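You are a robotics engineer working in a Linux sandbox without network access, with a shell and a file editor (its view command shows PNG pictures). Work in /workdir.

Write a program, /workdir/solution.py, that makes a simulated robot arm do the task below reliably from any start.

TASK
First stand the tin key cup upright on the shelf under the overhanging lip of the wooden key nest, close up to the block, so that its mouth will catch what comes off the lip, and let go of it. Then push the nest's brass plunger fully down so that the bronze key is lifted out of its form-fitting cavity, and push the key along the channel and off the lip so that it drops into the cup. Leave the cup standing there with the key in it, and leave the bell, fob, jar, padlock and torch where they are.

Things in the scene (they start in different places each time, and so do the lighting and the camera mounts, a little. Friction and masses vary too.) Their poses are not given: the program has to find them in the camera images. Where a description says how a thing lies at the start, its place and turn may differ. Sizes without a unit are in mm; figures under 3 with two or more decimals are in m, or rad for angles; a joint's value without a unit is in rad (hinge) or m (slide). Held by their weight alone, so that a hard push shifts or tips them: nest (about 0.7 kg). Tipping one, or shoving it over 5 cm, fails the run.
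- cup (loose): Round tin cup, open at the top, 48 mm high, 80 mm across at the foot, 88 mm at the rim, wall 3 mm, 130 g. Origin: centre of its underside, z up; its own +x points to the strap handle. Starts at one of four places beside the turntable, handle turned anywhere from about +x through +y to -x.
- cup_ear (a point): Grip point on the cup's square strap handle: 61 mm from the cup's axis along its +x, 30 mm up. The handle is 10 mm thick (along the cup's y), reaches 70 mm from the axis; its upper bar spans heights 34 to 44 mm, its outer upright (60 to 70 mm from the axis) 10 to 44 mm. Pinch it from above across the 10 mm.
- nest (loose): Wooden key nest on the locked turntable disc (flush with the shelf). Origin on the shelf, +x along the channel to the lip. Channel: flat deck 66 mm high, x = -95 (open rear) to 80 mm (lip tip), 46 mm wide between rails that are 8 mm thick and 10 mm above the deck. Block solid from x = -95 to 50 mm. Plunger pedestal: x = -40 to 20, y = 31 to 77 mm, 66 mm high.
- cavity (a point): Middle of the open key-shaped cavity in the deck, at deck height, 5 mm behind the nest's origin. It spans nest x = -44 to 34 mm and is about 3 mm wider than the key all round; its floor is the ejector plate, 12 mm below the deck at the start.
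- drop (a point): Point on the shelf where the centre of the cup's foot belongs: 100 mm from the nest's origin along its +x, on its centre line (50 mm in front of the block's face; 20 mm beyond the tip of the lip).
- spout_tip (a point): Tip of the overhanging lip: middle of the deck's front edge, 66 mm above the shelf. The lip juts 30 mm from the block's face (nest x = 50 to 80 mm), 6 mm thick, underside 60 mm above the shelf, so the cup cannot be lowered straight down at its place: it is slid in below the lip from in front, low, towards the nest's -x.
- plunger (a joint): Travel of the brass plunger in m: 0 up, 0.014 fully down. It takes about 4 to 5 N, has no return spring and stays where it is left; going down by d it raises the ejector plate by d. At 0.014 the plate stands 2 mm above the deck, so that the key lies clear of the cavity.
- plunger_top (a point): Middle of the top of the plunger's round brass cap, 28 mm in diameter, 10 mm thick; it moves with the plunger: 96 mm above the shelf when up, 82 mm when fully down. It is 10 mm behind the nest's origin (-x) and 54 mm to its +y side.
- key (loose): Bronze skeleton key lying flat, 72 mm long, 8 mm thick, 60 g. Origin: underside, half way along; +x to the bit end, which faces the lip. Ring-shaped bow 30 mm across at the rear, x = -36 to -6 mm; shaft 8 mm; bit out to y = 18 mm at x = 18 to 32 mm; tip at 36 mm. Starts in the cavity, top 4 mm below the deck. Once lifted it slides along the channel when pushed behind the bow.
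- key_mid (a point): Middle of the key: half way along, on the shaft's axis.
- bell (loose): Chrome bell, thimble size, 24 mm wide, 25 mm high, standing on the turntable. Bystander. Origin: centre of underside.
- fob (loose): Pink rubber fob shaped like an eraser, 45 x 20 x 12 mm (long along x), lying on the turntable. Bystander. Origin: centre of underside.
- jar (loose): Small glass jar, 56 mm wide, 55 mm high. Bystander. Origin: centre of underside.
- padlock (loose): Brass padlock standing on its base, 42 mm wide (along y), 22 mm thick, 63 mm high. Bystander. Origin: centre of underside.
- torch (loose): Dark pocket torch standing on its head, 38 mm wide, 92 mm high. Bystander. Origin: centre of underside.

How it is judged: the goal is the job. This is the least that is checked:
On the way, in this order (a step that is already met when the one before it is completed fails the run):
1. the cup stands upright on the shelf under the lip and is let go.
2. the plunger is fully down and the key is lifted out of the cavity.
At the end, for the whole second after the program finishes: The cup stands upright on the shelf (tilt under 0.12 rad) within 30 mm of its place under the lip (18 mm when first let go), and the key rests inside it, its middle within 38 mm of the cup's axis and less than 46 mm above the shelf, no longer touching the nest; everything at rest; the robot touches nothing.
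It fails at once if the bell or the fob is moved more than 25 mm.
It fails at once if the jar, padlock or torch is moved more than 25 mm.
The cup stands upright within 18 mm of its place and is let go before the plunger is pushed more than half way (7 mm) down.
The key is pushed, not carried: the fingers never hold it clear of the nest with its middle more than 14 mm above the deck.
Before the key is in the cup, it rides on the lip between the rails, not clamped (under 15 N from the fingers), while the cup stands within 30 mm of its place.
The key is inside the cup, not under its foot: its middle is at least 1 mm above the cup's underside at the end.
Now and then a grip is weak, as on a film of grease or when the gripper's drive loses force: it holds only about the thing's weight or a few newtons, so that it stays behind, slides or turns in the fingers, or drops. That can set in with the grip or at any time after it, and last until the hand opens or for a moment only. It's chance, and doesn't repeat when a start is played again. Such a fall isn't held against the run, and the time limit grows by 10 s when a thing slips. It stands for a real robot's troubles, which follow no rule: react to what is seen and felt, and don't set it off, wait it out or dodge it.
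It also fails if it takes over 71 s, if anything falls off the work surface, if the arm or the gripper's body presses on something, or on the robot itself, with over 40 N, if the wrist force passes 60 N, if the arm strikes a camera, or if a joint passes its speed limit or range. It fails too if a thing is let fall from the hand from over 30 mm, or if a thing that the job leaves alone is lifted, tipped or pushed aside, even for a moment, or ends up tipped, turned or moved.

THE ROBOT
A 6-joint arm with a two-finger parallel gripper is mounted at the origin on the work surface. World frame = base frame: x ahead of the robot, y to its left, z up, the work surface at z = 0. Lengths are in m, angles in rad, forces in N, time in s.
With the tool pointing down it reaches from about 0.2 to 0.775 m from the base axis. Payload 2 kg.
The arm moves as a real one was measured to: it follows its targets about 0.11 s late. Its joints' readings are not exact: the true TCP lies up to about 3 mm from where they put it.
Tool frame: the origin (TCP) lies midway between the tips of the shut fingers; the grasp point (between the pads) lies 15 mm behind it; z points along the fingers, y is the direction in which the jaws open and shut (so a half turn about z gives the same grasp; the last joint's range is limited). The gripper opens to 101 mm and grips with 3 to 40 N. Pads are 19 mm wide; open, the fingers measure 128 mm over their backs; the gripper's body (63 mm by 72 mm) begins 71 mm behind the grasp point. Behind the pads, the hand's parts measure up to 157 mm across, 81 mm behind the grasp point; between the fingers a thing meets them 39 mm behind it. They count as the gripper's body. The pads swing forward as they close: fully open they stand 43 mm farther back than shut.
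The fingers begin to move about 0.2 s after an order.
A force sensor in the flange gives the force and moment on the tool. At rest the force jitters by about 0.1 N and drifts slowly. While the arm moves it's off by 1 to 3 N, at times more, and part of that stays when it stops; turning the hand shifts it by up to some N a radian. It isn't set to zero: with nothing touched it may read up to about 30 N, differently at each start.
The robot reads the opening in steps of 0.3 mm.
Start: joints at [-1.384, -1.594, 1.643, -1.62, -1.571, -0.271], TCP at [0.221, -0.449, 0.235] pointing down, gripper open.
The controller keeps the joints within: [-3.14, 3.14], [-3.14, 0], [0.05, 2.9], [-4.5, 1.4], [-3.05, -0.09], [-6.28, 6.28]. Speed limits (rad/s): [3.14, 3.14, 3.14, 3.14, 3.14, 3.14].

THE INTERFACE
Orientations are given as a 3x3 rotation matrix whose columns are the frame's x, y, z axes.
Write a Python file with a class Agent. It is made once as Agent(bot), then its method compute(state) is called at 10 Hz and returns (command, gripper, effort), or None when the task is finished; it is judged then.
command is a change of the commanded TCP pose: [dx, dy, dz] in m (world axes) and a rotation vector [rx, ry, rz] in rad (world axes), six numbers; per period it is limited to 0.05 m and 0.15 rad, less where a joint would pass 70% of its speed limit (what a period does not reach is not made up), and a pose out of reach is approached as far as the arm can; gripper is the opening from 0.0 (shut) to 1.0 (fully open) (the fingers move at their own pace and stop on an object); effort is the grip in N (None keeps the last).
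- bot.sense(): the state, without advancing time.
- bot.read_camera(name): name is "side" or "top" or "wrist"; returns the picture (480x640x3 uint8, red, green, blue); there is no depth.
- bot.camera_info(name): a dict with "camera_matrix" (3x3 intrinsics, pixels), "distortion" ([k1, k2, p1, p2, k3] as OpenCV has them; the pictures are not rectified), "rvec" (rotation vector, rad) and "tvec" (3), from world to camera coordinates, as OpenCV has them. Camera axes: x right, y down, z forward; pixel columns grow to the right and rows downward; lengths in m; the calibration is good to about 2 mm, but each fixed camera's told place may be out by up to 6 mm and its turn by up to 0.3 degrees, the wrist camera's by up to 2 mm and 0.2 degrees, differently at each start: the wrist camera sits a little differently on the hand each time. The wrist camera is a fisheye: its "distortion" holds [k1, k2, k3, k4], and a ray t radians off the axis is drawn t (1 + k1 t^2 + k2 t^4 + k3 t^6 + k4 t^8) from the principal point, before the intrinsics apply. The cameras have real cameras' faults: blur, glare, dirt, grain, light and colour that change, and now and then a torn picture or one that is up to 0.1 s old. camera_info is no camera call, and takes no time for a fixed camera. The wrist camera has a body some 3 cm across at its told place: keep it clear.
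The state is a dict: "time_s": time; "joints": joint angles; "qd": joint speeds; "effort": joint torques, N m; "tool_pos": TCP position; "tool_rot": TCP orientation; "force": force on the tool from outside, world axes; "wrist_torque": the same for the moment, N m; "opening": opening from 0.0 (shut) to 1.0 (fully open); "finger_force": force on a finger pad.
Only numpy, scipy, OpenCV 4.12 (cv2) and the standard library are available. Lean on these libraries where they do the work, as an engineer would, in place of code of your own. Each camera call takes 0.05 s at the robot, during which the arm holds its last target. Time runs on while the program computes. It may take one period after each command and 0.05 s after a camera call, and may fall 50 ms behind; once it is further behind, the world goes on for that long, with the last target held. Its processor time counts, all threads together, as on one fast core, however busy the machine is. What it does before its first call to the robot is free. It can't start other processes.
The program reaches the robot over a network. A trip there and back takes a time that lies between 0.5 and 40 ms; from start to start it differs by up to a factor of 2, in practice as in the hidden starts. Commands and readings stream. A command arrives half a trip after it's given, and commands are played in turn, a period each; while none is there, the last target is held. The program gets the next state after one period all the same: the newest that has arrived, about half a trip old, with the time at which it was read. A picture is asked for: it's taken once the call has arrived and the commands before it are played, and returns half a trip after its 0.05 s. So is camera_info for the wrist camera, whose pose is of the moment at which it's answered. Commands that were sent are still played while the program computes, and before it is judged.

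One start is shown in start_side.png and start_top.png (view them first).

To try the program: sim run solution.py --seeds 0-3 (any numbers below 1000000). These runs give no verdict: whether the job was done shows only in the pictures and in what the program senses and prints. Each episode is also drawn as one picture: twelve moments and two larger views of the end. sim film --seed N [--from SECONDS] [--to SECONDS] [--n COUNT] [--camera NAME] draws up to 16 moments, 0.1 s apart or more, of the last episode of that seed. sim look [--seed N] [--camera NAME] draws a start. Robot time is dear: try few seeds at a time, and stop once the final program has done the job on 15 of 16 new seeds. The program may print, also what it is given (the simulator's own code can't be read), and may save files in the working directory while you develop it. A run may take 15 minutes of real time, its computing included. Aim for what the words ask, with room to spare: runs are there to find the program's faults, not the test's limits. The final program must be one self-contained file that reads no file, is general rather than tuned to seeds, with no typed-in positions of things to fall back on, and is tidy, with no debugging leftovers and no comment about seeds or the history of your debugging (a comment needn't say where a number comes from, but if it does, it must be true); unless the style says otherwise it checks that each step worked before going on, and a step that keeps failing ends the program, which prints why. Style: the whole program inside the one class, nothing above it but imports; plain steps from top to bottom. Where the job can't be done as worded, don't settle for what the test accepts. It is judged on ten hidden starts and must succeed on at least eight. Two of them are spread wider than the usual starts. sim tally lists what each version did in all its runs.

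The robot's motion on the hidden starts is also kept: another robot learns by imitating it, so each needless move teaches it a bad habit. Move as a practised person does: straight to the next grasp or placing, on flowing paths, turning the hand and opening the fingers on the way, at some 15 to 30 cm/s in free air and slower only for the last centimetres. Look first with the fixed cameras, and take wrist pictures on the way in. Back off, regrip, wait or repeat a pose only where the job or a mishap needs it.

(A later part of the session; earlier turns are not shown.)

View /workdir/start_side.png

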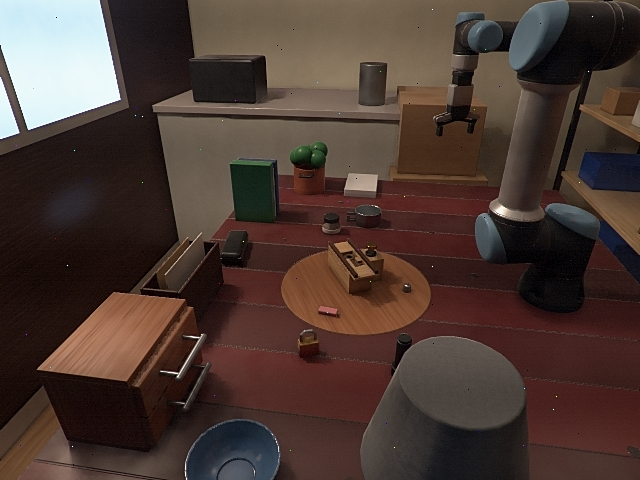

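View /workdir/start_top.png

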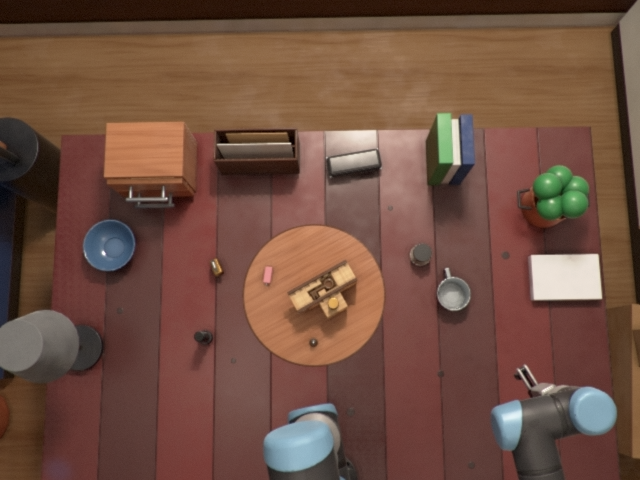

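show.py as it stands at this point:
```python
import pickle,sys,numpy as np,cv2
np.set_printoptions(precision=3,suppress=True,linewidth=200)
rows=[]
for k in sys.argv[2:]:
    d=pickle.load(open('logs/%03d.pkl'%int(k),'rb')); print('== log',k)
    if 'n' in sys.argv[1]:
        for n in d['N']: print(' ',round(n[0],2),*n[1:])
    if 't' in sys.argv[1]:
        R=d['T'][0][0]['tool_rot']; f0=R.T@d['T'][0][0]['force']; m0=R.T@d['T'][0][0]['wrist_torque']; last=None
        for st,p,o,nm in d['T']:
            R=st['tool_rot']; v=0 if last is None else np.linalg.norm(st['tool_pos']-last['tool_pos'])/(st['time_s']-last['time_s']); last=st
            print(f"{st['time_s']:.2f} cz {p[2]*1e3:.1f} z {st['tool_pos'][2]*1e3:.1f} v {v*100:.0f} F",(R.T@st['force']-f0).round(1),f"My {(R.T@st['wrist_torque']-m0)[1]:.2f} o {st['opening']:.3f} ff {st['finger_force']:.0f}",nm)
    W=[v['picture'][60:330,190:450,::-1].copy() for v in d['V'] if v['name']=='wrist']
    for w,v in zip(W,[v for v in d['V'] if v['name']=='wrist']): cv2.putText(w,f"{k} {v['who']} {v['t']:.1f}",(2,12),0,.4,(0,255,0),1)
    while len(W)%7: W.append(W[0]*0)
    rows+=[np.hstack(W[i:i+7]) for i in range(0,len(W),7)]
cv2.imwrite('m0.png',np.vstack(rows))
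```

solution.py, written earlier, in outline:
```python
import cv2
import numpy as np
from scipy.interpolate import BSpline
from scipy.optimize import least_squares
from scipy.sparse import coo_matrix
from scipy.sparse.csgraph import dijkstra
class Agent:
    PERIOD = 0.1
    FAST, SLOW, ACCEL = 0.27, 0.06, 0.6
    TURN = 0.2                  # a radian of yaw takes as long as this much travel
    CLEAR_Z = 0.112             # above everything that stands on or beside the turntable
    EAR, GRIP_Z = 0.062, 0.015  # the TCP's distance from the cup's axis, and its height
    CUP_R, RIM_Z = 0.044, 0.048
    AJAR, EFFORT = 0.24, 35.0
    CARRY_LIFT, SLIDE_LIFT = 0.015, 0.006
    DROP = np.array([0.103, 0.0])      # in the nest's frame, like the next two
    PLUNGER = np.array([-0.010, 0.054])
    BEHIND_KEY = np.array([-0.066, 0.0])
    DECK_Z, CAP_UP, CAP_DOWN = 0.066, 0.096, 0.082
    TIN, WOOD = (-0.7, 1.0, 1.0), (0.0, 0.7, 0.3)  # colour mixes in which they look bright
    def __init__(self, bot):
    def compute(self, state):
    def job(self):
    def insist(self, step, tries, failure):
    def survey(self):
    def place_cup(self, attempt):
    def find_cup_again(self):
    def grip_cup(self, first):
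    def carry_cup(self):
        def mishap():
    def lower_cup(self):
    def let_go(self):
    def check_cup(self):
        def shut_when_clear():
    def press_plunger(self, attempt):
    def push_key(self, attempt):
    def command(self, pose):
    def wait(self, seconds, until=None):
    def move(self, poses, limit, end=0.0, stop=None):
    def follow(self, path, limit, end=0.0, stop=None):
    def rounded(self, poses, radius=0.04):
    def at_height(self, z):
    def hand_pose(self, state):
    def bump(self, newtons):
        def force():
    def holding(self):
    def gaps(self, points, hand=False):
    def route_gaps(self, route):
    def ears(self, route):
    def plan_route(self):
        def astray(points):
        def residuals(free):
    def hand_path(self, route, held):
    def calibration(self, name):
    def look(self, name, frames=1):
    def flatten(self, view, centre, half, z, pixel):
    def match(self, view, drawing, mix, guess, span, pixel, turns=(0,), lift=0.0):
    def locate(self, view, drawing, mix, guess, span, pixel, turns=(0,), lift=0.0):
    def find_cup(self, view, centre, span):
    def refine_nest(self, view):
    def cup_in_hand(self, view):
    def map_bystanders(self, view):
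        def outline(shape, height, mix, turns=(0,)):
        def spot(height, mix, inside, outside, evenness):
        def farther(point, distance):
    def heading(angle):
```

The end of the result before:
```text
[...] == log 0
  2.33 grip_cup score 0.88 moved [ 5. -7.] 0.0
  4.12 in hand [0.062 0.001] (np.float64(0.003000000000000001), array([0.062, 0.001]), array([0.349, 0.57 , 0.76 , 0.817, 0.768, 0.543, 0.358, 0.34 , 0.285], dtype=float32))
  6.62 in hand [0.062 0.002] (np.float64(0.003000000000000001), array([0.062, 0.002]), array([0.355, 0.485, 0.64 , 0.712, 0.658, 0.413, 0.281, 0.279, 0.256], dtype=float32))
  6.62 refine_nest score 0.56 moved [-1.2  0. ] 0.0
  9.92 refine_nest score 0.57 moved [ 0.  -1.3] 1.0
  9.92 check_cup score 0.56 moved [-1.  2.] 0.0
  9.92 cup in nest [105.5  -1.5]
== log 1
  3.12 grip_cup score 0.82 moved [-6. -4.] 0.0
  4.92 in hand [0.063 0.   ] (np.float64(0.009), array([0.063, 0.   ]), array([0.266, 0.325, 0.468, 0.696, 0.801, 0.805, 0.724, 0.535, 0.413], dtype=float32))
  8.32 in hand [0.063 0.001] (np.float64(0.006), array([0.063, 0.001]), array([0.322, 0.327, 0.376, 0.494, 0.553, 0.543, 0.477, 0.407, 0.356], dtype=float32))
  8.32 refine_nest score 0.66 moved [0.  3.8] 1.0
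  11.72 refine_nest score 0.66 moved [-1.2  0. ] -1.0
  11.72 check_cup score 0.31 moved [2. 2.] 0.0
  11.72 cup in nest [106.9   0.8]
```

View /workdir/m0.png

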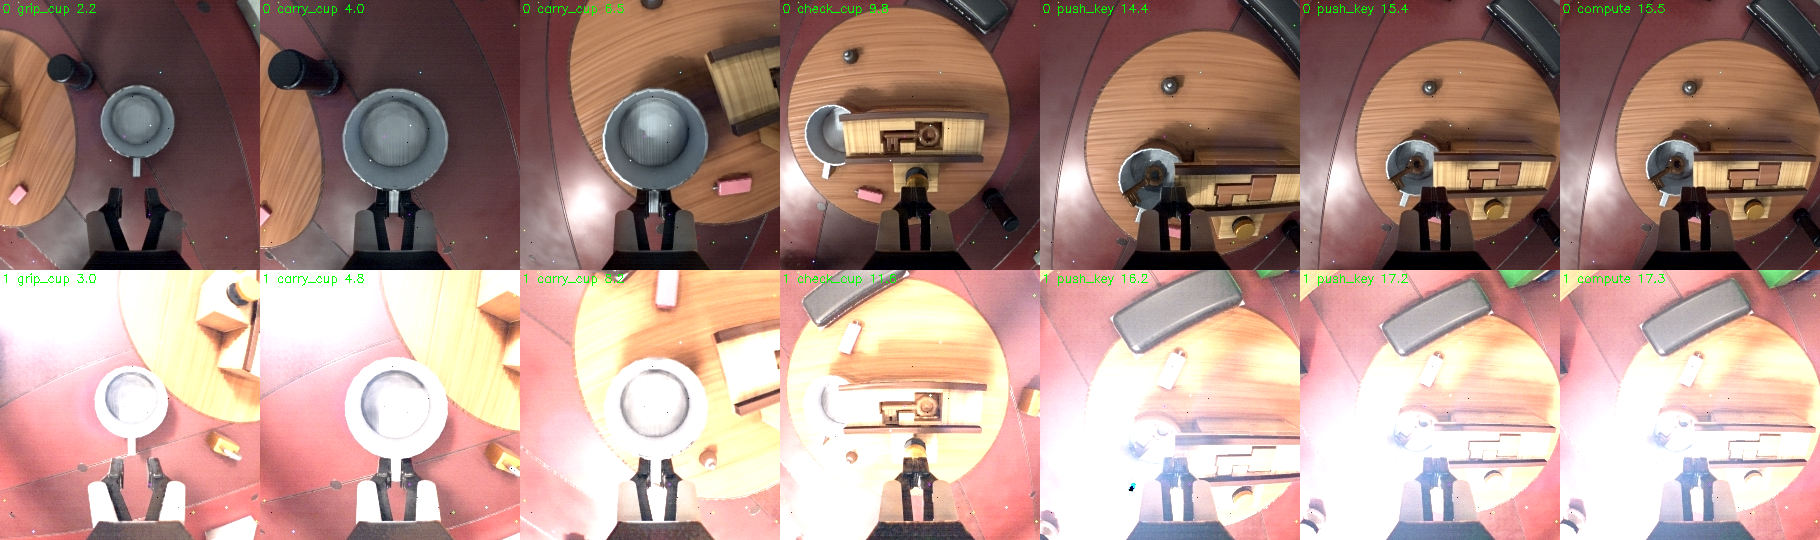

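View /workdir/pics/film_7_1.png

```bash
cd /workdir; python3 show.py t 1 | sed -n '36,52p;76,92p;112,130p'; sim film --seed 1 --from 13.2 --to 14.7 --n 16 --camera wrist
```

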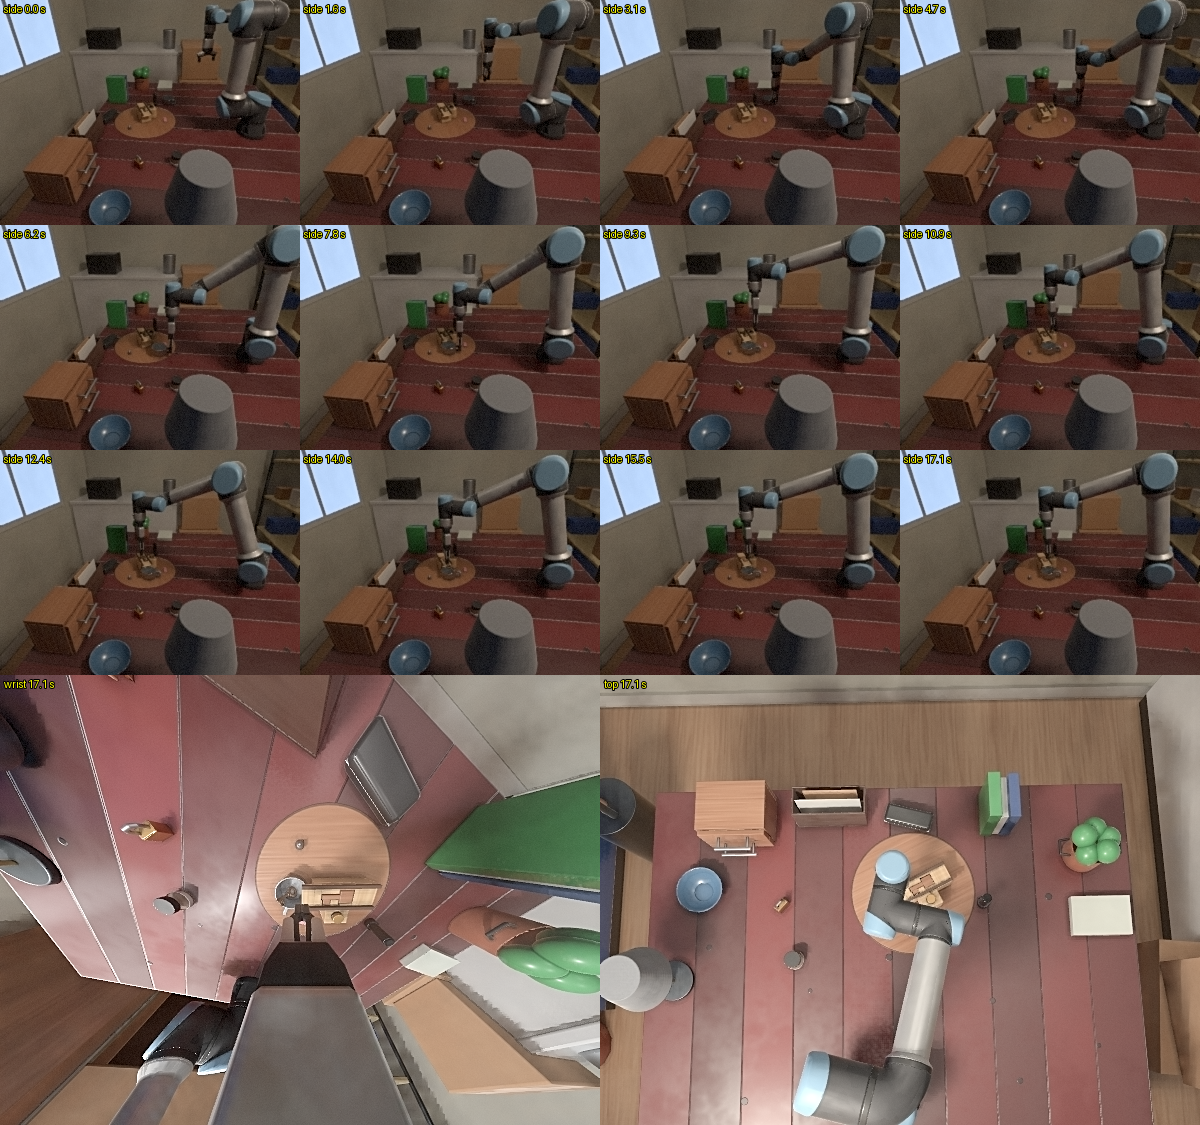

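```text
3.92 cz 15.0 z 20.9 v 8 F [3.1 7.2 0.5] My 0.11 o 0.241 ff 0 place_cup/grip_cup
4.03 cz 15.0 z 16.7 v 4 F [ 3.6  7.3 -0.2] My 0.12 o 0.241 ff 0 place_cup/grip_cup
4.12 cz 15.0 z 15.2 v 1 F [ 2.8  7.9 -0.2] My 0.11 o 0.241 ff 0 place_cup/grip_cup
4.22 cz 15.0 z 15.0 v 0 F [ 3.1  8.  -0.3] My 0.12 o 0.180 ff 0 place_cup/grip_cup
4.33 cz 16.9 z 15.1 v 0 F [ 3.8  7.  -3.3] My 0.40 o 0.087 ff 32 place_cup/carry_cup/move
4.42 cz 22.5 z 15.2 v 0 F [ 3.9  7.5 -1.8] My 0.40 o 0.087 ff 32 place_cup/carry_cup/move
4.53 cz 28.1 z 16.2 v 1 F [3.5 8.  1.3] My 0.15 o 0.093 ff 18 place_cup/carry_cup/move
4.62 cz 30.0 z 20.0 v 4 F [2.7 8.2 1.4] My 0.15 o 0.095 ff 13 place_cup/carry_cup/move
4.72 cz 30.0 z 25.3 v 5 F [2.9 7.9 2.1] My -0.04 o 0.085 ff 39 place_cup/carry_cup
4.83 cz 30.0 z 28.7 v 3 F [2.9 7.8 2.3] My 0.01 o 0.085 ff 39 place_cup/carry_cup
5.03 cz 30.0 z 29.9 v 1 F [2.6 7.8 2.4] My -0.03 o 0.085 ff 39 place_cup/carry_cup
5.12 cz 30.0 z 29.9 v 2 F [1.5 7.  2.5] My -0.12 o 0.085 ff 39 place_cup/carry_cup
5.22 cz 30.0 z 29.9 v 5 F [1.2 9.4 1.6] My -0.13 o 0.085 ff 39 place_cup/carry_cup
5.33 cz 30.0 z 29.9 v 10 F [1.8 7.5 3.1] My -0.14 o 0.085 ff 39 place_cup/carry_cup
5.42 cz 30.0 z 29.9 v 15 F [2.  7.3 2.4] My -0.13 o 0.085 ff 39 place_cup/carry_cup
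5.53 cz 30.0 z 29.9 v 20 F [2.  7.5 0.1] My -0.04 o 0.085 ff 39 place_cup/carry_cup
5.62 cz 30.0 z 30.0 v 22 F [3.  6.4 1.8] My 0.01 o 0.085 ff 39 place_cup/carry_cup
8.03 cz 21.0 z 21.7 v 8 F [ 0.  -0.3 -0.7] My 0.06 o 0.085 ff 40 place_cup/carry_cup
8.12 cz 21.0 z 21.3 v 6 F [-0.7  0.1 -2.7] My 0.07 o 0.085 ff 40 place_cup/carry_cup
8.22 cz 21.0 z 21.3 v 5 F [-0.8 -0.2 -3.1] My 0.06 o 0.085 ff 40 place_cup/carry_cup
8.43 cz 21.0 z 21.3 v 3 F [-0.6 -0.3 -2.5] My 0.02 o 0.085 ff 40 place_cup/carry_cup
8.53 cz 21.0 z 21.3 v 2 F [-1.1 -0.9 -1.8] My 0.05 o 0.085 ff 40 place_cup/carry_cup
8.62 cz 21.0 z 21.3 v 4 F [ 0.6  0.2 -1.5] My 0.08 o 0.085 ff 40 place_cup/carry_cup
8.72 cz 21.0 z 21.3 v 4 F [ 0.  -1.5 -2.8] My 0.09 o 0.085 ff 40 place_cup/carry_cup
8.82 cz 21.0 z 21.3 v 4 F [-0.8 -1.  -1. ] My 0.10 o 0.085 ff 40 place_cup/carry_cup
8.93 cz 21.0 z 21.3 v 4 F [-0.6 -0.3 -2.8] My 0.12 o 0.085 ff 40 place_cup/carry_cup
9.03 cz 20.2 z 21.3 v 4 F [-0.2 -0.1 -2.6] My 0.14 o 0.085 ff 40 place_cup/lower_cup/move
9.12 cz 18.8 z 21.3 v 3 F [-0.3 -0.7 -2.8] My 0.13 o 0.085 ff 40 place_cup/lower_cup/move
9.22 cz 17.2 z 20.8 v 1 F [-0.9 -0.3 -3.1] My 0.06 o 0.085 ff 40 place_cup/lower_cup/move
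9.32 cz 15.8 z 19.9 v 1 F [-1.5 -0.7 -5.2] My 0.05 o 0.085 ff 40 place_cup/lower_cup/move
9.43 cz 15.0 z 18.4 v 1 F [-1.3 -0.1 -4.9] My 0.05 o 0.085 ff 40 place_cup/lower_cup/move
9.53 cz 15.0 z 17.0 v 1 F [-1.  -0.3 -4.2] My 0.05 o 0.085 ff 40 place_cup/let_go
9.62 cz 15.0 z 16.2 v 1 F [ -2.2   0.7 -12.7] My -0.31 o 0.085 ff 41 place_cup/let_go
9.72 cz 15.0 z 16.2 v 0 F [ -2.7   2.  -14. ] My -0.43 o 0.085 ff 42 place_cup/let_go
11.82 cz 100.4 z 108.0 v 1 F [ 2.8  1.  -0.4] My 0.09 o -0.000 ff 0 press_plunger/move
11.92 cz 95.5 z 106.3 v 2 F [ 3.5  0.5 -0.9] My 0.09 o -0.000 ff 0 press_plunger/move
12.02 cz 90.6 z 102.6 v 4 F [2.8 1.8 0.3] My 0.07 o -0.000 ff 0 press_plunger/move
12.12 cz 87.0 z 97.9 v 5 F [ 2.9  0.9 -0.6] My 0.07 o -0.000 ff 0 press_plunger/move
12.22 cz 85.9 z 93.2 v 5 F [ 0.8  1.3 -5.1] My -0.47 o 0.000 ff 2 press_plunger/move
12.32 cz 84.8 z 89.2 v 4 F [ 1.2  0.5 -4.3] My -0.30 o 0.000 ff 2 press_plunger/move
12.42 cz 83.6 z 86.9 v 2 F [ 0.6  0.9 -4.3] My -0.24 o 0.000 ff 2 press_plunger/move
12.52 cz 82.5 z 85.6 v 1 F [ 1.5  0.4 -4.3] My -0.28 o 0.000 ff 2 press_plunger/move
12.62 cz 81.4 z 84.5 v 1 F [ 1.3  0.7 -4.9] My -0.31 o 0.000 ff 2 press_plunger/move
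12.72 cz 80.2 z 83.3 v 1 F [ 1.2  1.  -4.3] My -0.31 o 0.000 ff 2 press_plunger/move
12.82 cz 79.1 z 82.2 v 1 F [ 1.4  0.8 -4.3] My -0.31 o 0.000 ff 2 press_plunger/move
12.92 cz 82.1 z 81.2 v 1 F [ -2.6   1.4 -15. ] My -1.67 o 0.000 ff 7 push_key/move
13.02 cz 88.9 z 81.1 v 0 F [ -5.    1.3 -23.4] My -2.64 o 0.000 ff 12 push_key/move
13.12 cz 91.9 z 81.7 v 1 F [2.  0.7 0.3] My 0.04 o 0.000 ff 0 push_key/move
13.22 cz 93.0 z 85.9 v 4 F [ 1.7  0.5 -0.1] My -0.03 o -0.000 ff 0 push_key/move
13.32 cz 93.2 z 90.3 v 8 F [ 1.9  0.6 -0.1] My -0.03 o -0.000 ff 0 push_key/move
13.42 cz 92.3 z 92.4 v 13 F [ 1.9 -0.7 -0.3] My 0.03 o -0.000 ff 0 push_key/move
13.52 cz 89.1 z 93.1 v 14 F [ 0.5 -0.3 -0. ] My 0.05 o -0.000 ff 0 push_key/move
13.62 cz 81.3 z 92.7 v 15 F [1.3 0.6 1.4] My 0.06 o -0.000 ff 0 push_key/move
picture: /workdir/pics/part_0_1.png
```

View /workdir/pics/part_0_1.png

```bash
cd /workdir; cat > zoom.py <<'E'
import pickle,sys,numpy as np,cv2
from solution import Agent
a=Agent(None); rows=[]
for k in sys.argv[1:]:
    d=pickle.load(open('logs/%03d.pkl'%int(k),'rb')); r=[]
    V=[v for v in d['V'] if v['name']=='wrist']; n=V[-1]['nest']
    for v in V[-3:]:
        v['model']=cv2.fisheye; r.append(a.flatten(v,a.to_world(n,(.07,0)),(200,240),.04,.0004)[...,::-1])
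    v=d['V'][-1]; v['model']=cv2; r.append(a.flatten(v,a.to_world(n,(.07,0)),(200,240),.04,.0004)[...,::-1])
    rows.append(np.hstack(r))
cv2.imwrite('m1.png',np.vstack(rows))
E
python3 zoom.py 0 1
```

View /workdir/m1.png

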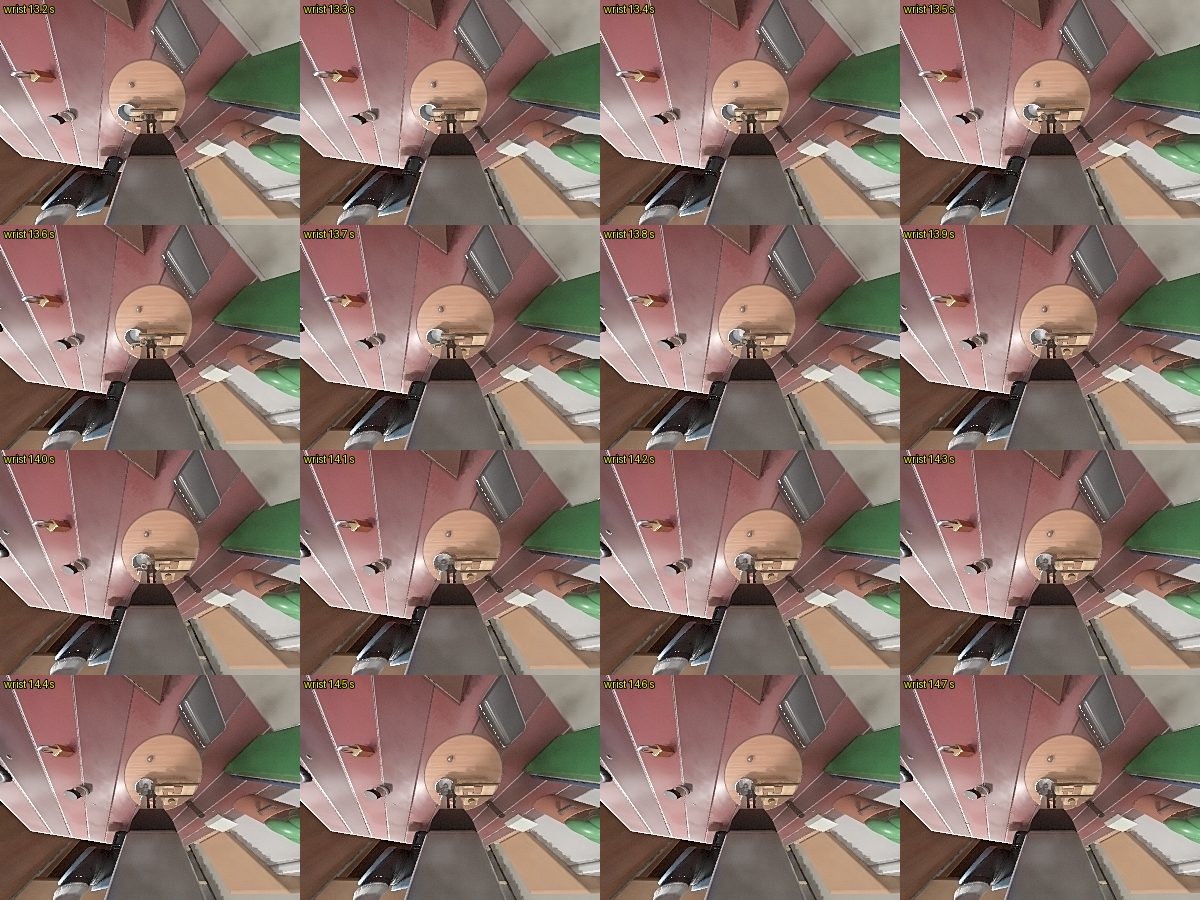

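```text
[ WARN:0@0.311] global loadsave.cpp:1063 imwrite_ Unsupported depth image for selected encoder is fallbacked to CV_8U.
```

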